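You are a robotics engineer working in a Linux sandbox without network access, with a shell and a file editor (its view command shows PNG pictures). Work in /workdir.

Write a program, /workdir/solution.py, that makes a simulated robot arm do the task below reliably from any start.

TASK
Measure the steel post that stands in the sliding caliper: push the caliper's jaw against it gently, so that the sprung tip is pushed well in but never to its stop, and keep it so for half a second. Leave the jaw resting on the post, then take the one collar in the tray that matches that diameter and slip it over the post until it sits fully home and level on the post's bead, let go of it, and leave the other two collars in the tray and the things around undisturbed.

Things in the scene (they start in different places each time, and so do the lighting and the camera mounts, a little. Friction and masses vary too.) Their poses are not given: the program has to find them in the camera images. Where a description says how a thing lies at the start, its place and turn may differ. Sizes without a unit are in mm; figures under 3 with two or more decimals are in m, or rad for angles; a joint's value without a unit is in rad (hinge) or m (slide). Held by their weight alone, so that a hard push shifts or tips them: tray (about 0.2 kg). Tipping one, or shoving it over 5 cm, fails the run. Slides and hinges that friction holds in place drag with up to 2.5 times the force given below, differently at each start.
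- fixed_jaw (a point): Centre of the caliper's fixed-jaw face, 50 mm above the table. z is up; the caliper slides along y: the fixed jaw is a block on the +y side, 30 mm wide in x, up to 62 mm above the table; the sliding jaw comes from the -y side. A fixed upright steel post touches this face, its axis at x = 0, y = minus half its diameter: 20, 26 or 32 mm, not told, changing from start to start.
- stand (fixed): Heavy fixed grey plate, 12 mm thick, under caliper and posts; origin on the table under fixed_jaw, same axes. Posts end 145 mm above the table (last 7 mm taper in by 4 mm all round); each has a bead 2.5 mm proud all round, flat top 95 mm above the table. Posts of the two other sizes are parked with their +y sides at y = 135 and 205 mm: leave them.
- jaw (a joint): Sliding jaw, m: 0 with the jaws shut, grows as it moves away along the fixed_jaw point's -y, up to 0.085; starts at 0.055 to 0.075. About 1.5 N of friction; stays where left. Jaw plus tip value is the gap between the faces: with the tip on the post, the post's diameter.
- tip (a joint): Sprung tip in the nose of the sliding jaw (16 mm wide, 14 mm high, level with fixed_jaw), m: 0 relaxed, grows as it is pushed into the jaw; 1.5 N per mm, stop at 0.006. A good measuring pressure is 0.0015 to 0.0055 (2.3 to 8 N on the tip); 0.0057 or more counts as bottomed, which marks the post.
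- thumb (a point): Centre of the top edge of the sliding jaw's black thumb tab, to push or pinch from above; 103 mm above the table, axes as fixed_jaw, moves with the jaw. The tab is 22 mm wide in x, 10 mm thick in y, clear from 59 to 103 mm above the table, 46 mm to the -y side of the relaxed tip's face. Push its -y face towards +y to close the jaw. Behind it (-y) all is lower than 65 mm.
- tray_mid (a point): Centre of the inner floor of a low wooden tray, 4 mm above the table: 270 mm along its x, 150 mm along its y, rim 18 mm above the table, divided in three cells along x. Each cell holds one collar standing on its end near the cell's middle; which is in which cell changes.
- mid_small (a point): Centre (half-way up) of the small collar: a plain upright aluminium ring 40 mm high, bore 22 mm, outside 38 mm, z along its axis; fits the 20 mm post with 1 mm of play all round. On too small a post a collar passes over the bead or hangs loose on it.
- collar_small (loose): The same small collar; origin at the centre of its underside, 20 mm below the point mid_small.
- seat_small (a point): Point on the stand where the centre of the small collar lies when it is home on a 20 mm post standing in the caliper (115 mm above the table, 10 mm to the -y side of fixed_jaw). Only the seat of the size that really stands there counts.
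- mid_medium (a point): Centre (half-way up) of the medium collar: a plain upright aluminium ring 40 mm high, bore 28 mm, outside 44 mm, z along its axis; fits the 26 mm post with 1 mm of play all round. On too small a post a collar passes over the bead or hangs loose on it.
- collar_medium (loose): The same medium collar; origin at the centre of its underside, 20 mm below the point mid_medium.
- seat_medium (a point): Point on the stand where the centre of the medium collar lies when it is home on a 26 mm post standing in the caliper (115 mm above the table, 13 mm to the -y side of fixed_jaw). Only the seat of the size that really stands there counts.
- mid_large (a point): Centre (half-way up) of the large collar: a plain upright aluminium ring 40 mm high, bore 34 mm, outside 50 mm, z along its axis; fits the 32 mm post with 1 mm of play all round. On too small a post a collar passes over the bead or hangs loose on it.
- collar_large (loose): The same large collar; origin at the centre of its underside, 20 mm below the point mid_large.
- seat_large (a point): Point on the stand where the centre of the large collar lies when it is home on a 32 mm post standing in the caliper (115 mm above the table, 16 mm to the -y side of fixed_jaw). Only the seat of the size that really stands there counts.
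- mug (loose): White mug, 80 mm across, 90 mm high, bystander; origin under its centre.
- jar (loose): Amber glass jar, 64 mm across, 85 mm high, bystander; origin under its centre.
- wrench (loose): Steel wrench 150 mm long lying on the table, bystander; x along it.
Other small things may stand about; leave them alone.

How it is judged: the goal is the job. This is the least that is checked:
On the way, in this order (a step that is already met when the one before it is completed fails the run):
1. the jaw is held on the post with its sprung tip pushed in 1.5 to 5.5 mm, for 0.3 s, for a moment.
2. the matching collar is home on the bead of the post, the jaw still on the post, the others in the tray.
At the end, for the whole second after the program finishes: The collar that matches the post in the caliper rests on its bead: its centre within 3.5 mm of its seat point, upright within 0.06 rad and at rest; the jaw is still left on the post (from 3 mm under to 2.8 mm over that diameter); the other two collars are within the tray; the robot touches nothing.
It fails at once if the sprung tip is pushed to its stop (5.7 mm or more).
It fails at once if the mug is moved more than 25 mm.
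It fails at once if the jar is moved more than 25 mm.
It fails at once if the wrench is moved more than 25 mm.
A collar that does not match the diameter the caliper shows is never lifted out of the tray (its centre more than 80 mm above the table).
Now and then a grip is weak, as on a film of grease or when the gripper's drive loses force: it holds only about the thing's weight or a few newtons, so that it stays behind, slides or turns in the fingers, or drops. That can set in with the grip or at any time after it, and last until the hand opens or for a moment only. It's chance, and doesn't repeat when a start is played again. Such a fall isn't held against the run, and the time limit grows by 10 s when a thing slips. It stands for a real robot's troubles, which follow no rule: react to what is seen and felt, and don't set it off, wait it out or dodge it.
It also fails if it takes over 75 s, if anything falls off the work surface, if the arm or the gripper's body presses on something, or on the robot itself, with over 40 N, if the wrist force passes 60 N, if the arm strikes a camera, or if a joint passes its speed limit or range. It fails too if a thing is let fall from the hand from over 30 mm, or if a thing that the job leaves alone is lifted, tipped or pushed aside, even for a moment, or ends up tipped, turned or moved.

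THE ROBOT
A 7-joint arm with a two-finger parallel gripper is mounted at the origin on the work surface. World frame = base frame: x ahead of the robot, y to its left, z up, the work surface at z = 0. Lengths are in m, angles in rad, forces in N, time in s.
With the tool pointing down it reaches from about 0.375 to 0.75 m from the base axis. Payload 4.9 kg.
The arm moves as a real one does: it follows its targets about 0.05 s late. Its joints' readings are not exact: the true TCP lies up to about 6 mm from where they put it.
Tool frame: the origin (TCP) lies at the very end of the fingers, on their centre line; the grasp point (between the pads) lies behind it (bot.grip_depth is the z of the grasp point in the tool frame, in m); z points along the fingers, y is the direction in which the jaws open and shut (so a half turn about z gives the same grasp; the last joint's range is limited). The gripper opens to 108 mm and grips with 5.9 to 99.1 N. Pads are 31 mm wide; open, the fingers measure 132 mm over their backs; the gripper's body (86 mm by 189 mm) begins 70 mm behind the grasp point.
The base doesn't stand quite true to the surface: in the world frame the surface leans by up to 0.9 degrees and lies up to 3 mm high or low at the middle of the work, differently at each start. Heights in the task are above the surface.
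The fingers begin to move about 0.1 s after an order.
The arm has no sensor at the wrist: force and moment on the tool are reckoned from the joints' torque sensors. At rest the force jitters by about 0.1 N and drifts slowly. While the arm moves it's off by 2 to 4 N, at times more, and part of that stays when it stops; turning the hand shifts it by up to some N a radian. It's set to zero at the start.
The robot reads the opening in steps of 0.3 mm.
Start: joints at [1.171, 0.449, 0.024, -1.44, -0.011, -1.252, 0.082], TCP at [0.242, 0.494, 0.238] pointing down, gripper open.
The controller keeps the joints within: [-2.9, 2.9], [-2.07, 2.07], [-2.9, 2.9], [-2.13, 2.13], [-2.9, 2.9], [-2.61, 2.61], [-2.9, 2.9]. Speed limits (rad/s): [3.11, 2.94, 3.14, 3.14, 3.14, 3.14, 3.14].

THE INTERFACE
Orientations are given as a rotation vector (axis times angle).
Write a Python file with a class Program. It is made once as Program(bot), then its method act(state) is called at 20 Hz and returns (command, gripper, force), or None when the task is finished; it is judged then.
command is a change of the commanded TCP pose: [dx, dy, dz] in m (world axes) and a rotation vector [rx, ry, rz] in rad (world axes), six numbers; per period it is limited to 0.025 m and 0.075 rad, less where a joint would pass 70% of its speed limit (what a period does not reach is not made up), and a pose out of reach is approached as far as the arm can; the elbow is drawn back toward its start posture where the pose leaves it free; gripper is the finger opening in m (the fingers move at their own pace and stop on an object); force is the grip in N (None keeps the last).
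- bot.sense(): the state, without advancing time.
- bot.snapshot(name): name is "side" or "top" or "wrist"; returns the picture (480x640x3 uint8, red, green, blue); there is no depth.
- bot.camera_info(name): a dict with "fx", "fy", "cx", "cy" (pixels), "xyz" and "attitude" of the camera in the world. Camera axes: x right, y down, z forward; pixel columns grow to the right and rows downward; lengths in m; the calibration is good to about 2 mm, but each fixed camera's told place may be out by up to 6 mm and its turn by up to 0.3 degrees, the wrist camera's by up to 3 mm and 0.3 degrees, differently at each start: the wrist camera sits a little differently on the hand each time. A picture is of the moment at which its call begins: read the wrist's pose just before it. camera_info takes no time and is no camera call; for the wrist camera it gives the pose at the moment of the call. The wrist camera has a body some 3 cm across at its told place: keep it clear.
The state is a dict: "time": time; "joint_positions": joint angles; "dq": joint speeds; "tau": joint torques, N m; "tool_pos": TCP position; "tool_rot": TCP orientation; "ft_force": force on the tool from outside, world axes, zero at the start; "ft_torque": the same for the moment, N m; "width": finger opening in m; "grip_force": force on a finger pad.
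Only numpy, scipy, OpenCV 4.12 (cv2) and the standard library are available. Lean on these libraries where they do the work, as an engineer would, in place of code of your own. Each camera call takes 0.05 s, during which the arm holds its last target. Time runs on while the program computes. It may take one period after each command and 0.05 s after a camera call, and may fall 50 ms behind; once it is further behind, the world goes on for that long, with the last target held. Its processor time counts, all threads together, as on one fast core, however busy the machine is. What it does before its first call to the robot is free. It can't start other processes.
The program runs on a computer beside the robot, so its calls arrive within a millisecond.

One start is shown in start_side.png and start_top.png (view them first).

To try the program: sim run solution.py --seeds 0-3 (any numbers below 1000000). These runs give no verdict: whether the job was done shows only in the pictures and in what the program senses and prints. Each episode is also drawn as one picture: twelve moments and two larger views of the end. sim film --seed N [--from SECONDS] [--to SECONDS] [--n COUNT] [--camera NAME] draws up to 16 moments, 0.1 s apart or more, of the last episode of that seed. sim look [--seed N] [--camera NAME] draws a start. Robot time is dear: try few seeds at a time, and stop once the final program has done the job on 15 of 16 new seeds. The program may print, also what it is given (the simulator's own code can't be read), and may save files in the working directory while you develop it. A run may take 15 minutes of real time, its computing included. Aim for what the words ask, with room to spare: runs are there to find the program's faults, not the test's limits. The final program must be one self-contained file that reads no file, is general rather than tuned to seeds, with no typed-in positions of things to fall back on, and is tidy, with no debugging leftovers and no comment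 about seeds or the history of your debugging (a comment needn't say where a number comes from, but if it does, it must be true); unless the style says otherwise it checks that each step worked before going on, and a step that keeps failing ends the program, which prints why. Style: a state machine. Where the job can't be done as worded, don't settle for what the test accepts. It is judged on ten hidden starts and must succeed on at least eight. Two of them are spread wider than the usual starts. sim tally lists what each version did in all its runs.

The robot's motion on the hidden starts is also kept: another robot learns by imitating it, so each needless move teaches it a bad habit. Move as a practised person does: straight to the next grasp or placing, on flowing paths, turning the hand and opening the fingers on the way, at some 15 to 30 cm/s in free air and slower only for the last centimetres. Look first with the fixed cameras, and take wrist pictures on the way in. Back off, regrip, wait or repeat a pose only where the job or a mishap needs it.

View /workdir/start_side.png

View /workdir/start_top.png

```bash
cd /workdir; ls -la; sim --help; sim run --help; sim look --help; sim film --help; nproc; python3 -V
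```

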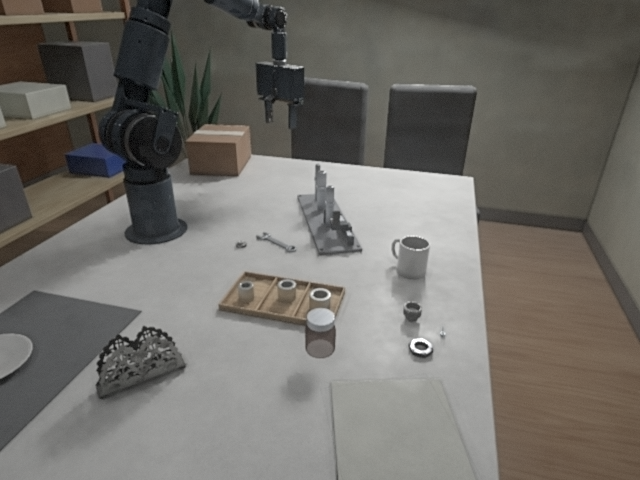

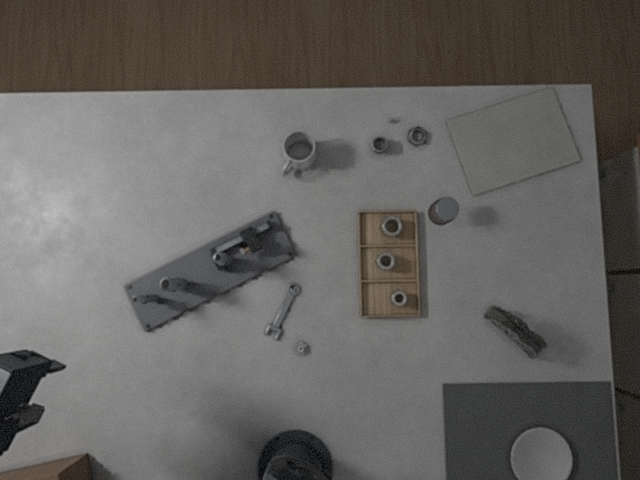

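```text
total 796
drwxr-xr-x  3 agent agent   4096 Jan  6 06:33 .
drwxr-xr-x 23 root  root    4096 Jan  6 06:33 ..
drwxr-xr-x  2 agent agent   4096 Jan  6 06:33 pics
-rw-r--r--  1 agent agent 374427 Jan  1  1970 start_side.png
-rw-r--r--  1 agent agent 425584 Jan  1  1970 start_top.png
usage: sim [-h] {run,look,film,tally} ...

positional arguments:
  {run,look,film,tally}

options:
  -h, --help            show this help message and exit
usage: sim run [-h] [--seeds SEEDS] [--film] program

positional arguments:
  program

options:
  -h, --help     show this help message and exit
  --seeds SEEDS
  --film
usage: sim look [-h] [--seed SEED] [--camera CAMERA]

options:
  -h, --help       show this help message and exit
  --seed SEED
  --camera CAMERA
usage: sim film [-h] [--seed SEED] [--from START] [--to STOP] [--n N]
                [--camera CAMERA]

options:
  -h, --help       show this help message and exit
  --seed SEED
  --from START
  --to STOP
  --n N
  --camera CAMERA
4
Python 3.13.15
```

```bash
cd /workdir; mkdir -p d; cat > grab.py <<'E'
import numpy as np, cv2, pickle, os, time
class Program:
    def __init__(s,bot):
        s.bot=bot
    def act(s,st):
        b=s.bot
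        d={'st':st,'gd':b.grip_depth}
        for n in ('side','top','wrist'):
            d[n]=(b.camera_info(n),b.snapshot(n))
        k=len([f for f in os.listdir('d') if f.startswith('g')])
        pickle.dump(d,open('d/g%d.pkl'%k,'wb'))
        print(k,st,b.grip_depth,[d[n][0] for n in ('side','top','wrist')], [a for a in dir(b) if a[0]!='_'])
        return None
E
time sim run grab.py --seeds 0-1; ls d pics; sim look --seed 2 --camera top; sim tally
```

```text
seed 0: ran (1.45 s)
  peaks (forces smoothed over 0.04 s; joint_speed as a share of its limit): {'wrist_N': 0.02, 'joint_speed': 0.0}
  printed:
    0 {'time': 0.0, 'joint_positions': array([ 1.17119628,  0.44931612,  0.0243591 , -1.44056762, -0.01105275,
           -1.25234013,  0.08161033]), 'dq': array([-0.00245783, -0.00095757, -0.0020146 ,  0.00048258,  0.00099547,
            0.00329001,  0.00053355]), 'tau': array([-9.12112421e-02, -4.43777514e+01, -2.09164069e+00,  1.47552724e+01,
           -8.41332655e-01, -2.60718903e-02,  4.62232675e-03]), 'tool_pos': array([0.24197696, 0.49368691, 0.23831608]), 'tool_rot': array([ 2.66570488e+00,  1.66198223e+00, -7.05048282e-04]), 'ft_force': array([0., 0., 0.]), 'ft_torque': array([-0.00140202, -0.00090688, -0.00210886]), 'grip_force': 0.0, 'width': 0.107503} -0.0115 [{'fx': 447.4457187368449, 'fy': 447.4457187368449, 'cx': 327.81305445550805, 'cy': 243.958859885245, 'xyz': array([ 0.80785275, -1.07647493,  0.64011315]), 'attitude': array([-2.05673222, -0.24346757,  0.13015977])}, {'fx': 488.3210080959986, 'fy': 488.3210080959986, 'cx': 320.8764070878754, 'cy': 239.11541055343085, 'xyz': array([ 0.42122077, -0.1098289 ,  1.22546883]), 'attitude': array([-2.13580618,  2.15250219, -0.14787562])}, {'fx': 377.6966695138521, 'fy': 377.6966695138521, 'cx': 318.83898282861674, 'cy': 237.3166114415768, 'xyz': array([0.27364038, 0.56890339, 0.42780044]), 'attitude': array([ 2.80594698, -0.649983  , -0.08883075])}] ['PlanningError', 'camera_info', 'grip_depth', 'sense',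 'snapshot']
seed 1: ran (1.45 s)
  peaks (forces smoothed over 0.04 s; joint_speed as a share of its limit): {'wrist_N': 0.04, 'joint_speed': 0.0}
  printed:
    1 {'time': 0.0, 'joint_positions': array([ 1.17121098,  0.44992957,  0.02435193, -1.44024769, -0.01104923,
           -1.252328  ,  0.08159716]), 'dq': array([-2.01105682e-03, -3.87767344e-05,  2.62774304e-03,  2.39640392e-03,
            6.62711544e-04,  1.34093844e-03,  1.45181123e-03]), 'tau': array([-5.06958626e-01, -3.97227781e+01, -2.17086551e+00,  1.65452188e+01,
           -8.66021085e-01,  2.00015485e-02,  4.43712005e-03]), 'tool_pos': array([0.24201649, 0.49380045, 0.23809031]), 'tool_rot': array([ 2.66555837e+00,  1.66192218e+00, -1.07338557e-03]), 'ft_force': array([0., 0., 0.]), 'ft_torque': array([ 0.00208104, -0.00476133,  0.00140869]), 'grip_force': 0.0, 'width': 0.107503} -0.0115 [{'fx': 447.4457187368449, 'fy': 447.4457187368449, 'cx': 327.81305445550805, 'cy': 243.958859885245, 'xyz': array([ 0.8154423 , -1.05622491,  0.65786621]), 'attitude': array([-2.08378533, -0.19900068,  0.1671951 ])}, {'fx': 488.3210080959986, 'fy': 488.3210080959986, 'cx': 320.8764070878754, 'cy': 239.11541055343085, 'xyz': array([ 0.4188659, -0.0880009,  1.2458533]), 'attitude': array([-2.12624177,  2.16962265, -0.14959414])}, {'fx': 377.6966695138521, 'fy': 377.6966695138521, 'cx': 318.83898282861674, 'cy': 237.3166114415768, 'xyz': array([0.27370443, 0.56906947, 0.42755679]), 'attitude': array([ 2.80568124, -0.64991452, -0.08890462])}] ['PlanningError', 'camera_info', 'grip_depth', 'sense', 'snapshot']
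2 run
d:
g0.pkl
g1.pkl

pics:
picture: /workdir/pics/look_1.png
version 1, grab.py: 2 runs, on seeds 0-1; peak wrist force 0 N, highest fall 0 mm, largest shift of a thing to be left alone 0 mm
The program as it stands hasn't run.

real	0m20.552s
user	0m0.121s
sys	0m0.029s
```

```bash
cd /workdir; sim run grab.py --seeds 2-11 | grep -c ran; cat > v.py <<'E'
import pickle,cv2,numpy as np
D=[pickle.load(open('d/g%d.pkl'%k,'rb')) for k in range(12)]
for n in ('top','side','wrist'):
    ims=[d[n][1][:,:,::-1] for d in D]
    cv2.imwrite('d/m_%s.png'%n,np.vstack([np.hstack(ims[i*3:i*3+3]) for i in range(4)]))
E
python3 v.py; ls d pics; python3 -c "import matplotlib"
```

View /workdir/d/m_top.png

View /workdir/d/m_side.png

View /workdir/d/m_wrist.png

```text
10
d:
g0.pkl
g1.pkl
g10.pkl
g11.pkl
g2.pkl
g3.pkl
g4.pkl
g5.pkl
g6.pkl
g7.pkl
g8.pkl
g9.pkl
m_side.png
m_top.png
m_wrist.png

pics:
look_1.png
Traceback (most recent call last):
  File "<string>", line 1, in <module>
    import matplotlib
ModuleNotFoundError: No module named 'matplotlib'
```

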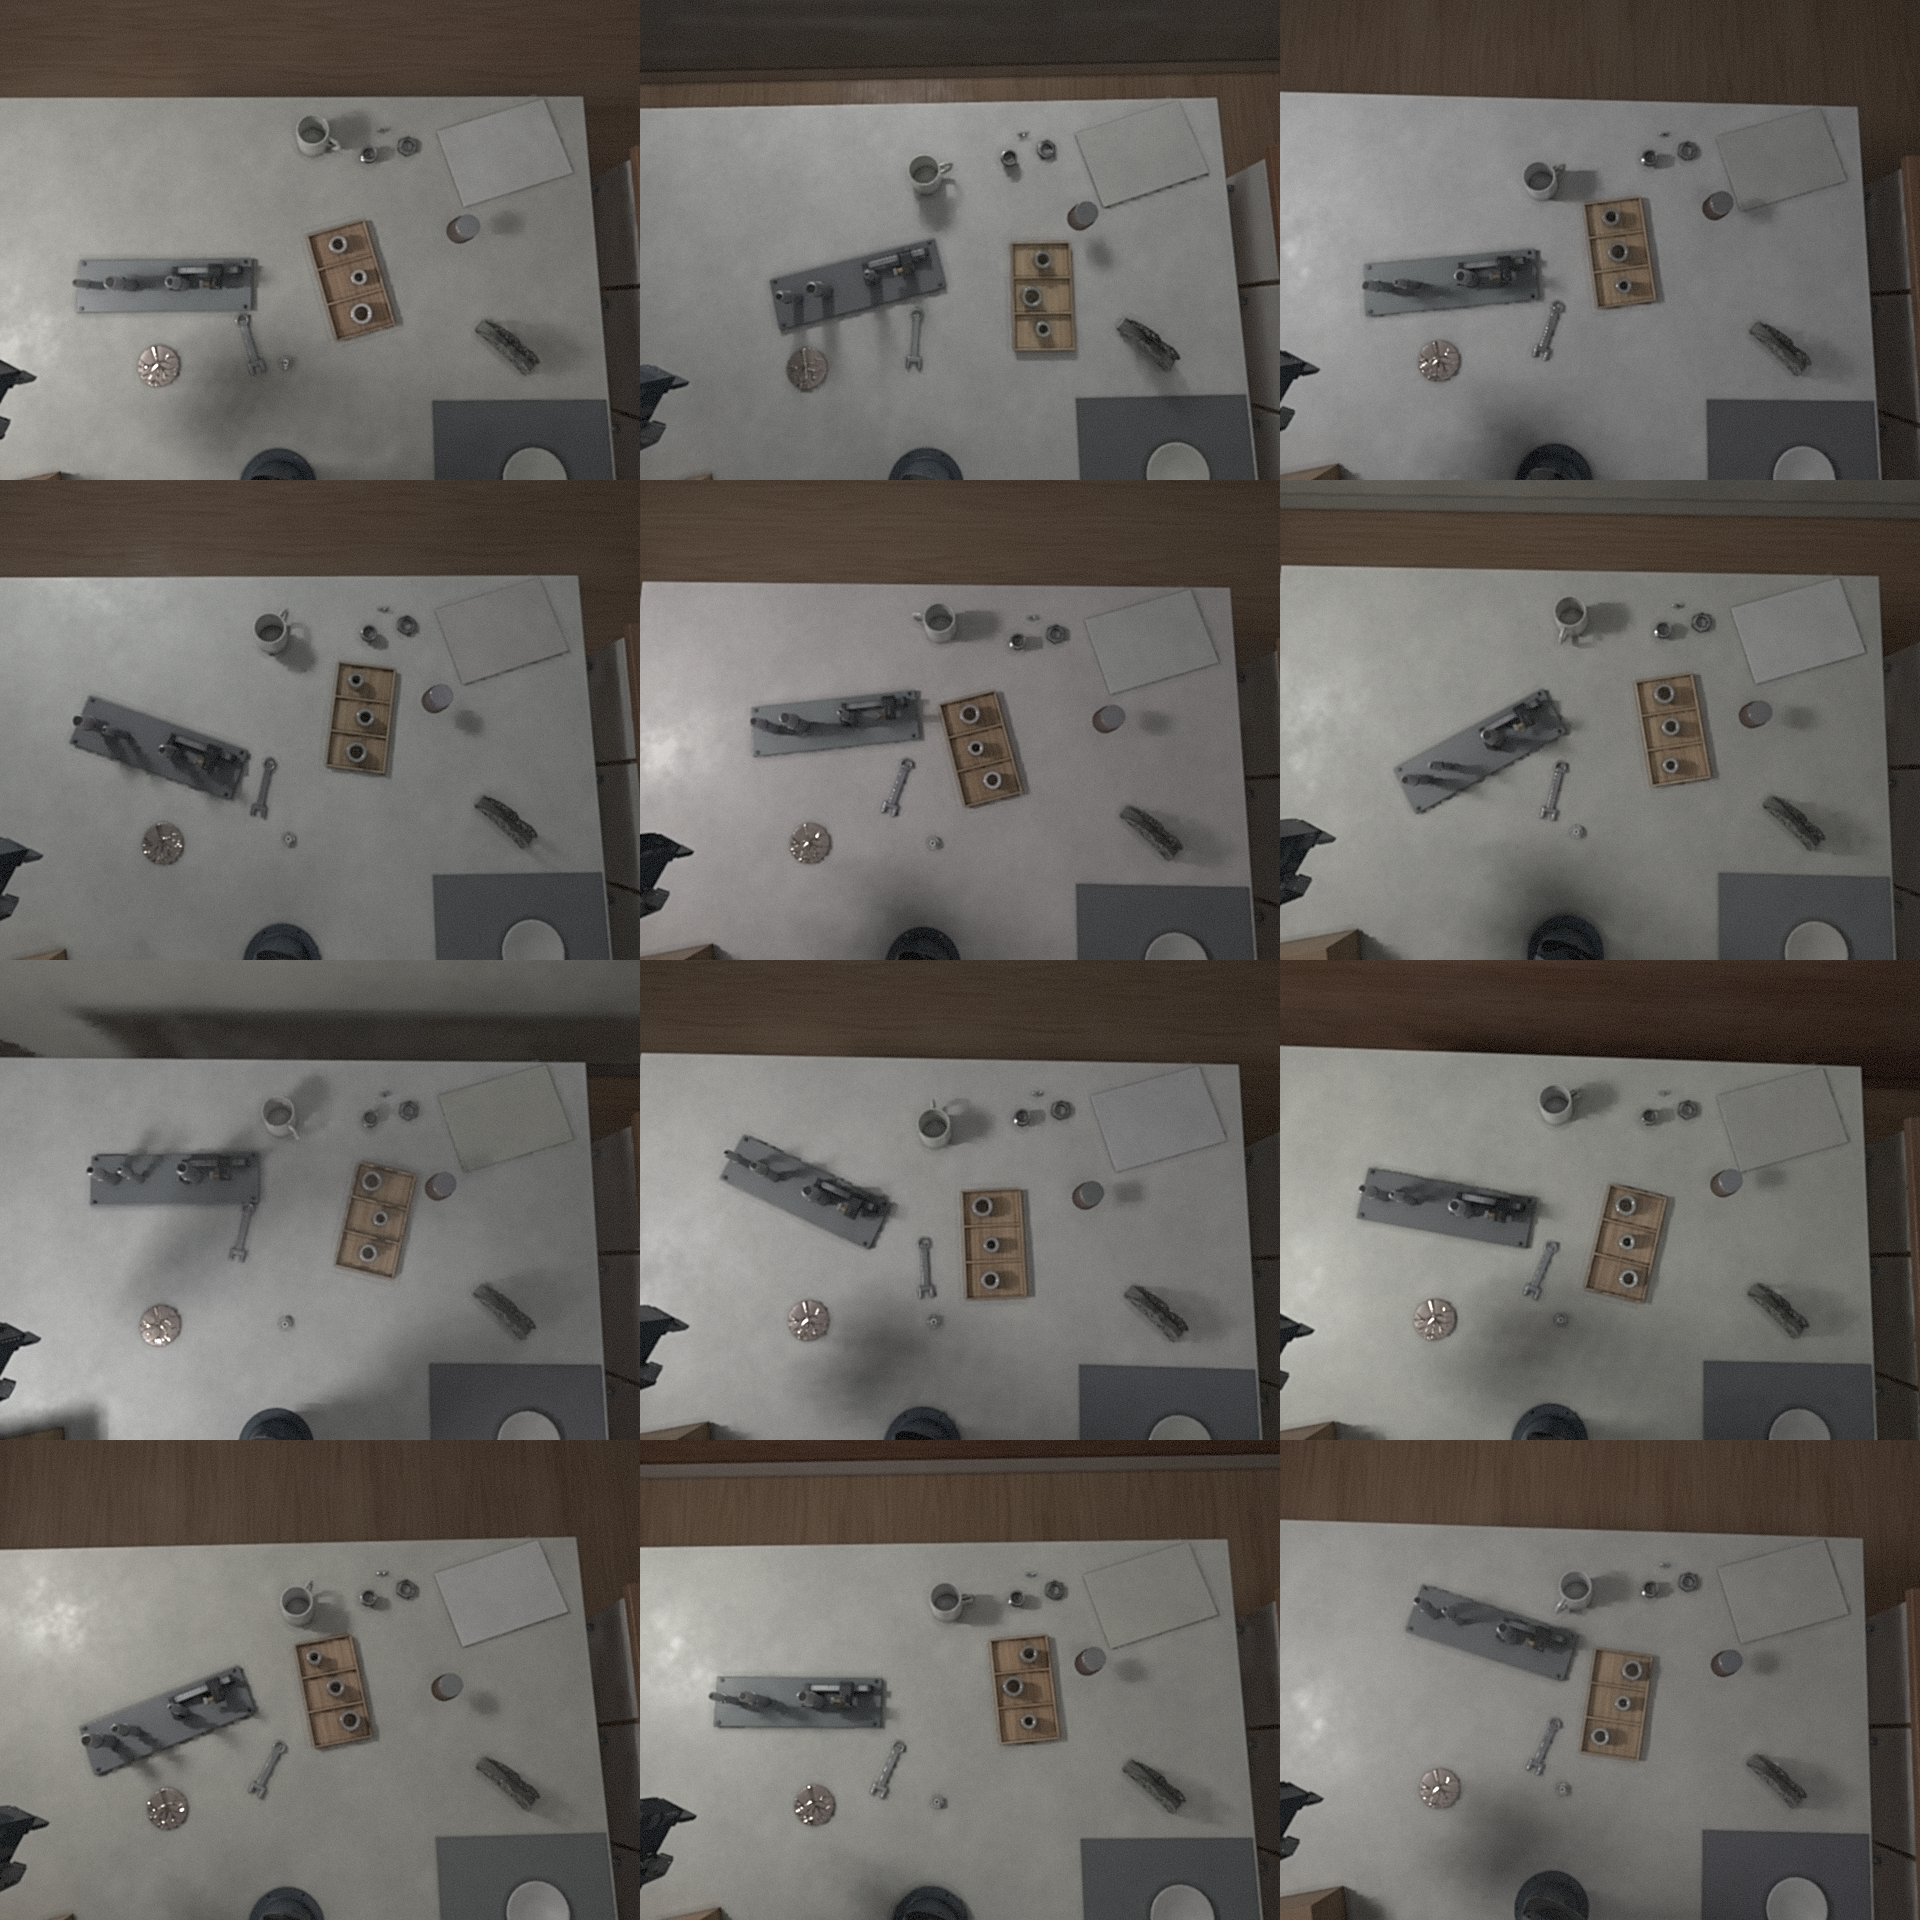

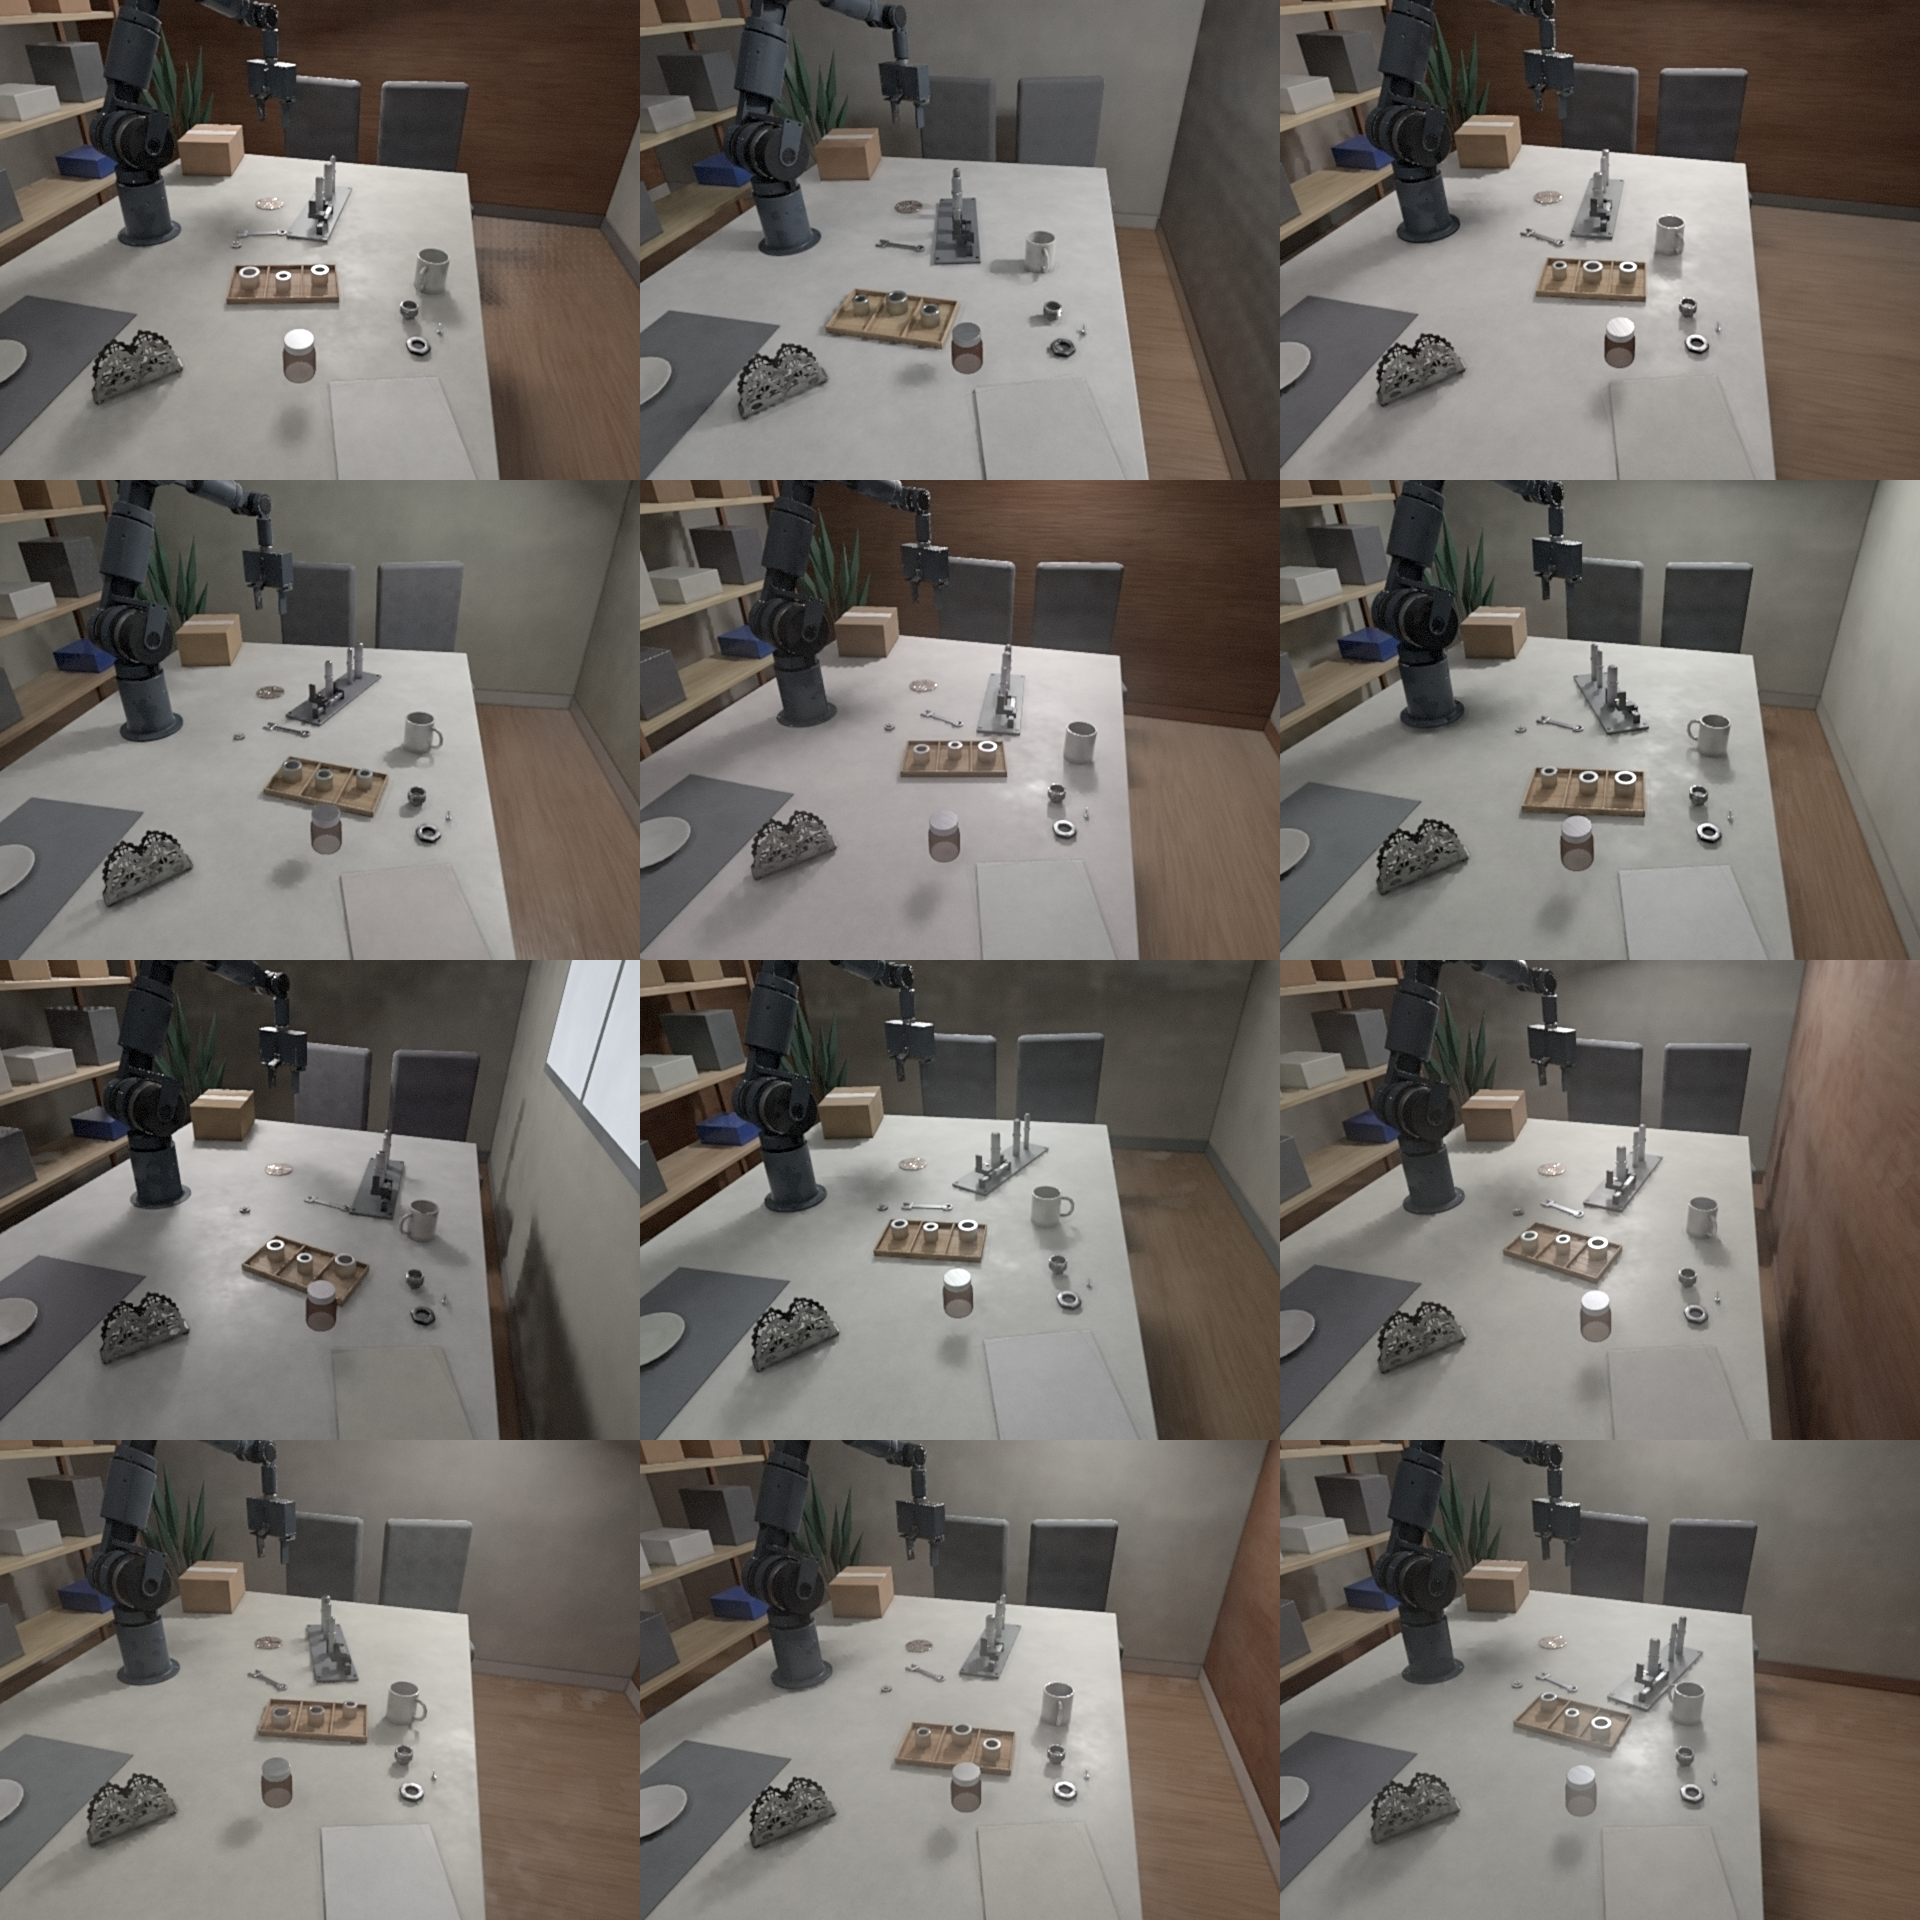

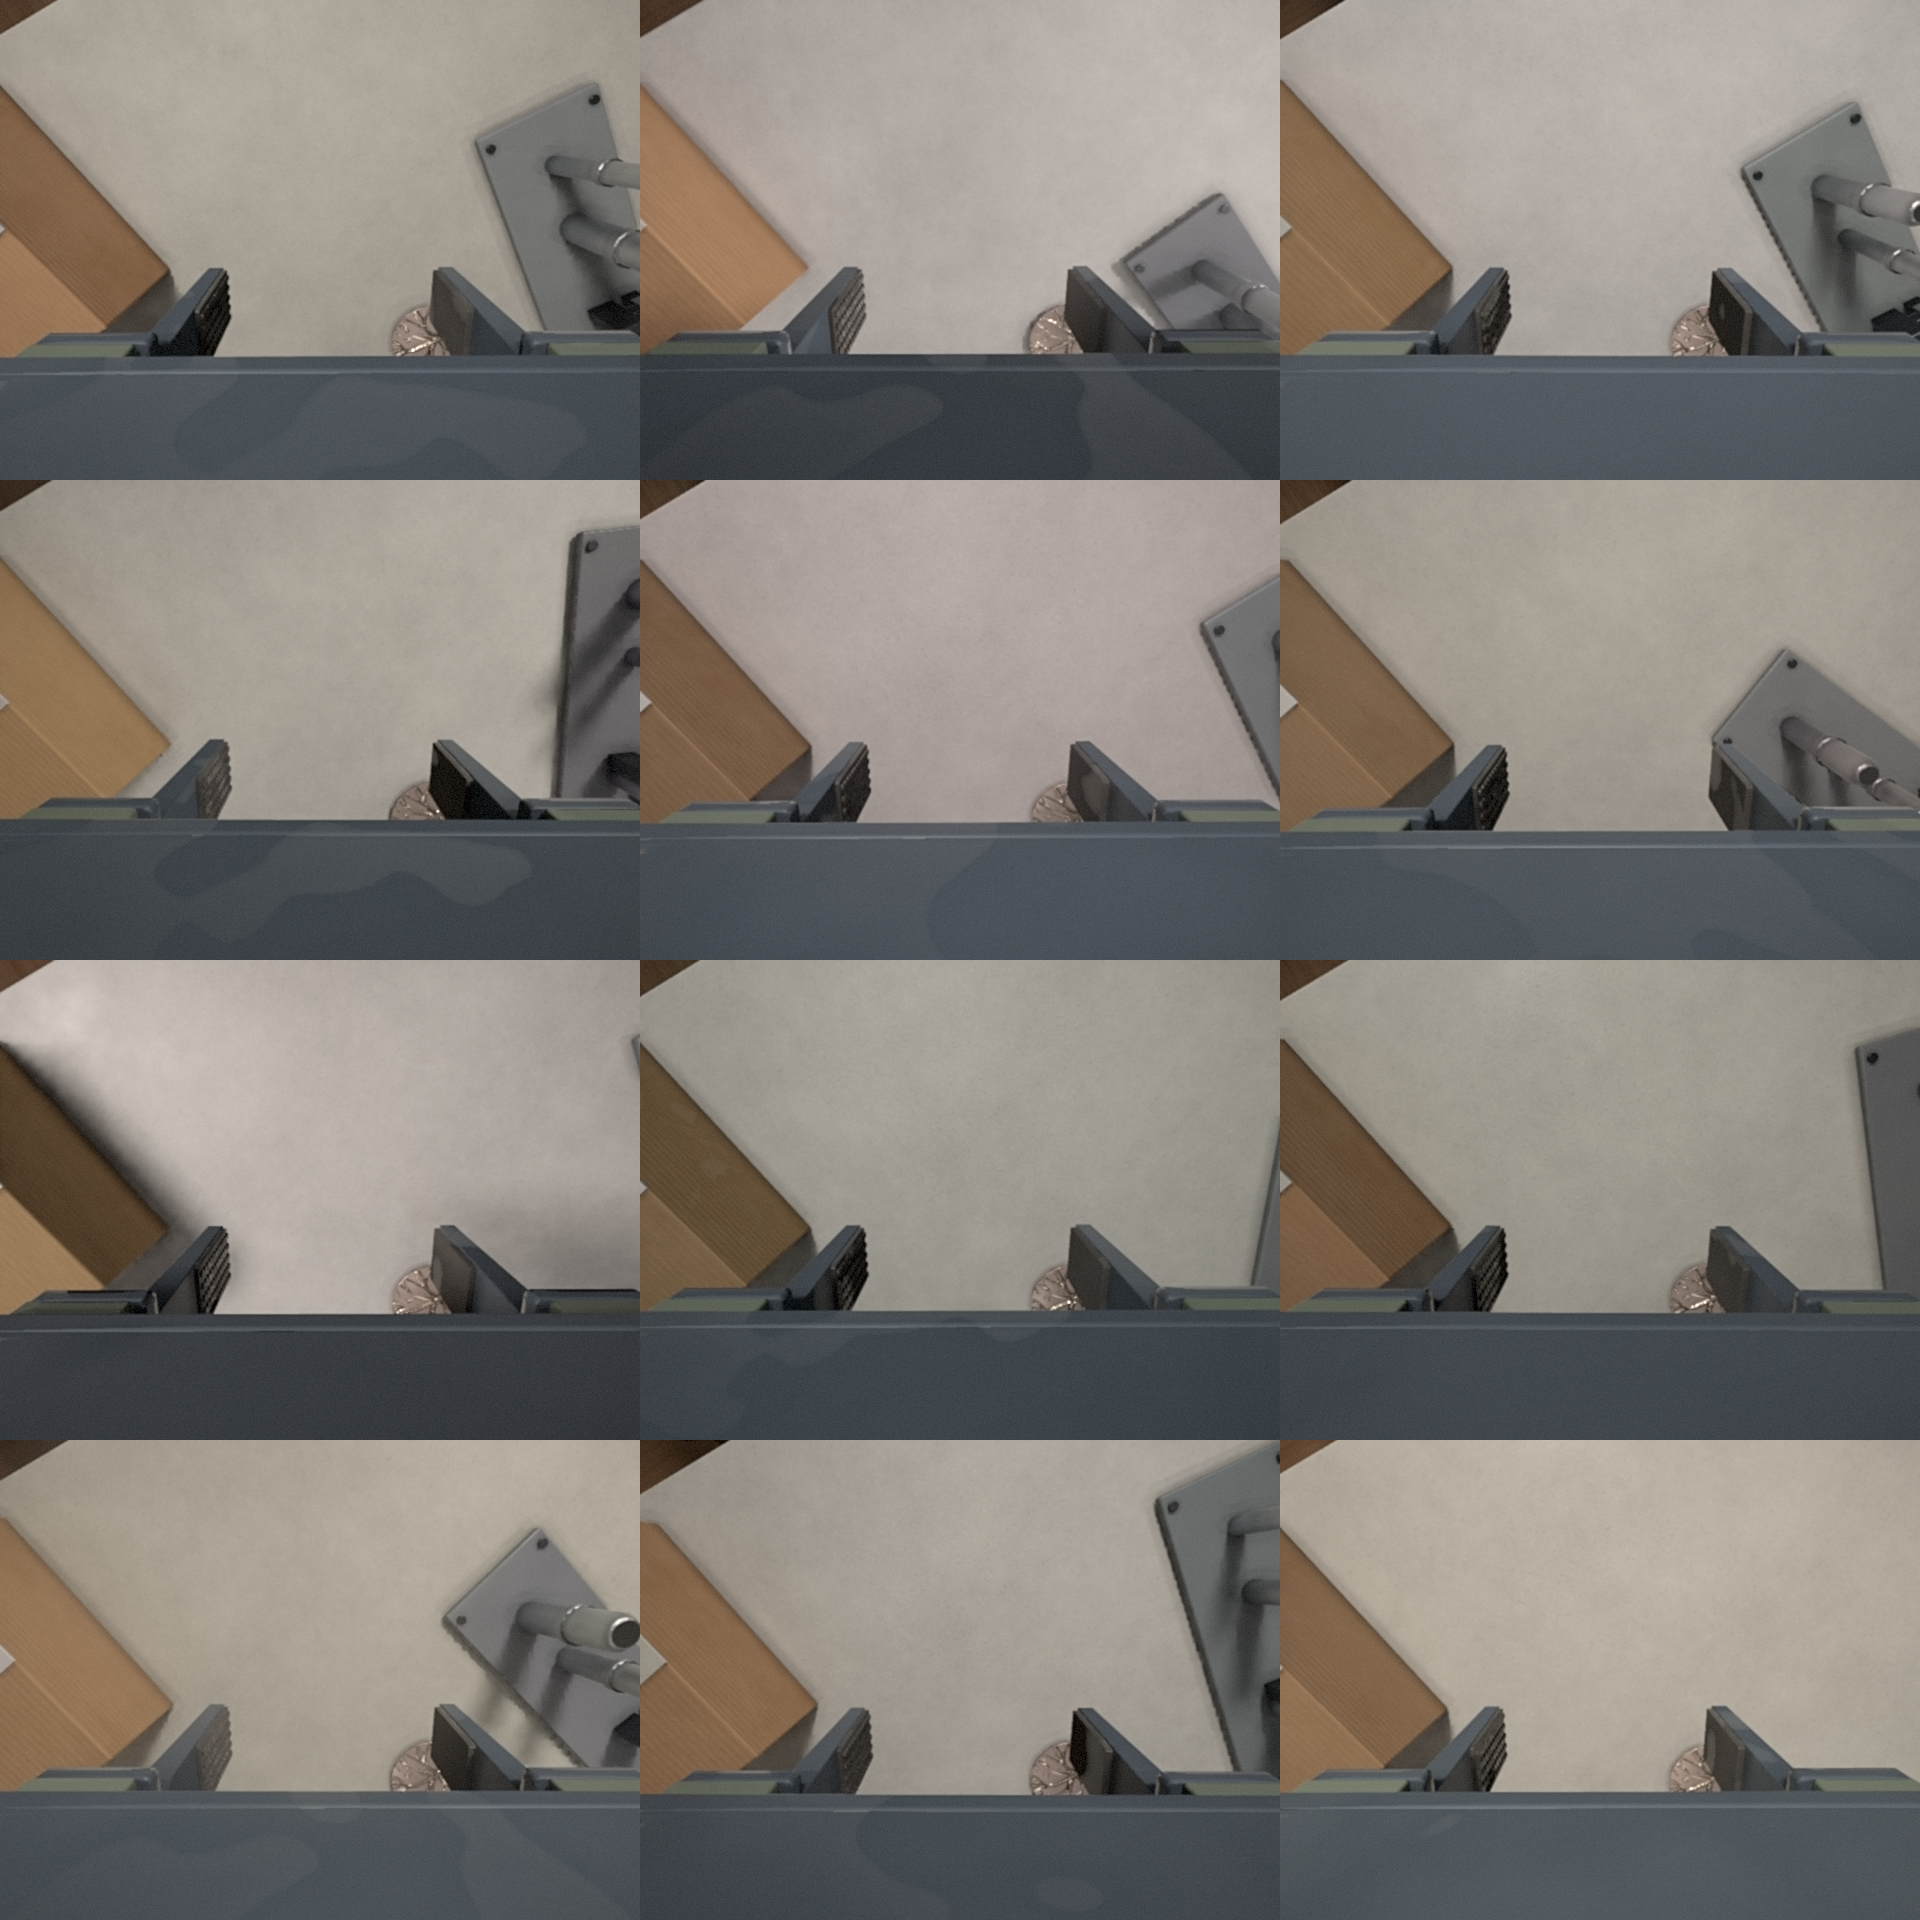

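```bash
cd /workdir; cat > v.py <<'E'
import pickle,cv2,numpy as np
from scipy.spatial.transform import Rotation as Rot
D=[pickle.load(open('d/g%d.pkl'%k,'rb')) for k in range(12)]
def proj(c,P):
    q=(P-c['xyz'])@Rot.from_rotvec(c['attitude']).as_matrix()
    return np.stack([c['fx']*q[...,0]/q[...,2]+c['cx'],c['fy']*q[...,1]/q[...,2]+c['cy']],-1)
out=[]
for k in (0,1,3,6):
    c,im=D[k]['top']
    ys=np.arange(0.55,-0.45,-0.001); xs=np.arange(0.8,0.25,-0.001)
    X,Y=np.meshgrid(xs,ys,indexing='ij')
    uv=proj(c,np.stack([X,Y,0*X+.012],-1)).astype('f4')
    out.append(cv2.remap(im,uv[...,0],uv[...,1],cv2.INTER_CUBIC)[:,:,::-1])
o=np.vstack([np.hstack(out[:2]),np.hstack(out[2:])])
cv2.imwrite('d/a.png',cv2.convertScaleAbs(o,alpha=1.5))
st=D[0]['st'];R=Rot.from_rotvec(st['tool_rot']).as_matrix();print(R)
for d in D[:4]:
  st=d['st'];R=Rot.from_rotvec(st['tool_rot']).as_matrix()
  c=d['wrist'][0];print(R.T@(c['xyz']-st['tool_pos']));print(R.T@Rot.from_rotvec(c['attitude']).as_matrix())
E
python3 v.py
```

View /workdir/d/a.png

```text
[[ 4.40182733e-01  8.97908177e-01 -2.59950506e-04]
 [ 8.97908074e-01 -4.40182808e-01 -4.31499886e-04]
 [-5.01873020e-04 -4.34728594e-05 -9.99999873e-01]]
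[ 0.08138008 -0.0046864  -0.18952501]
[[ 4.02634129e-04 -9.64659883e-01 -2.63497910e-01]
 [ 9.99999419e-01  6.51757439e-04 -8.58034738e-04]
 [ 9.99448413e-04 -2.63497411e-01  9.64659585e-01]]
[ 0.08138477 -0.00468457 -0.18953012]
[[ 3.91371660e-04 -9.64660912e-01 -2.63494158e-01]
 [ 9.99999422e-01  6.41435448e-04 -8.63003082e-04]
 [ 1.00151983e-03 -2.63493668e-01  9.64660606e-01]]
[ 0.08138449 -0.00467715 -0.18952485]
[[ 3.81420625e-04 -9.64657819e-01 -2.63505498e-01]
 [ 9.99999421e-01  6.33190403e-04 -8.70538452e-04]
 [ 1.00662088e-03 -2.63505014e-01  9.64657501e-01]]
[ 0.08138621 -0.00468079 -0.18952578]
[[ 3.78884102e-04 -9.64661277e-01 -2.63492840e-01]
 [ 9.99999429e-01  6.28810372e-04 -8.64179576e-04]
 [ 9.99327604e-04 -2.63492362e-01  9.64660964e-01]]
```

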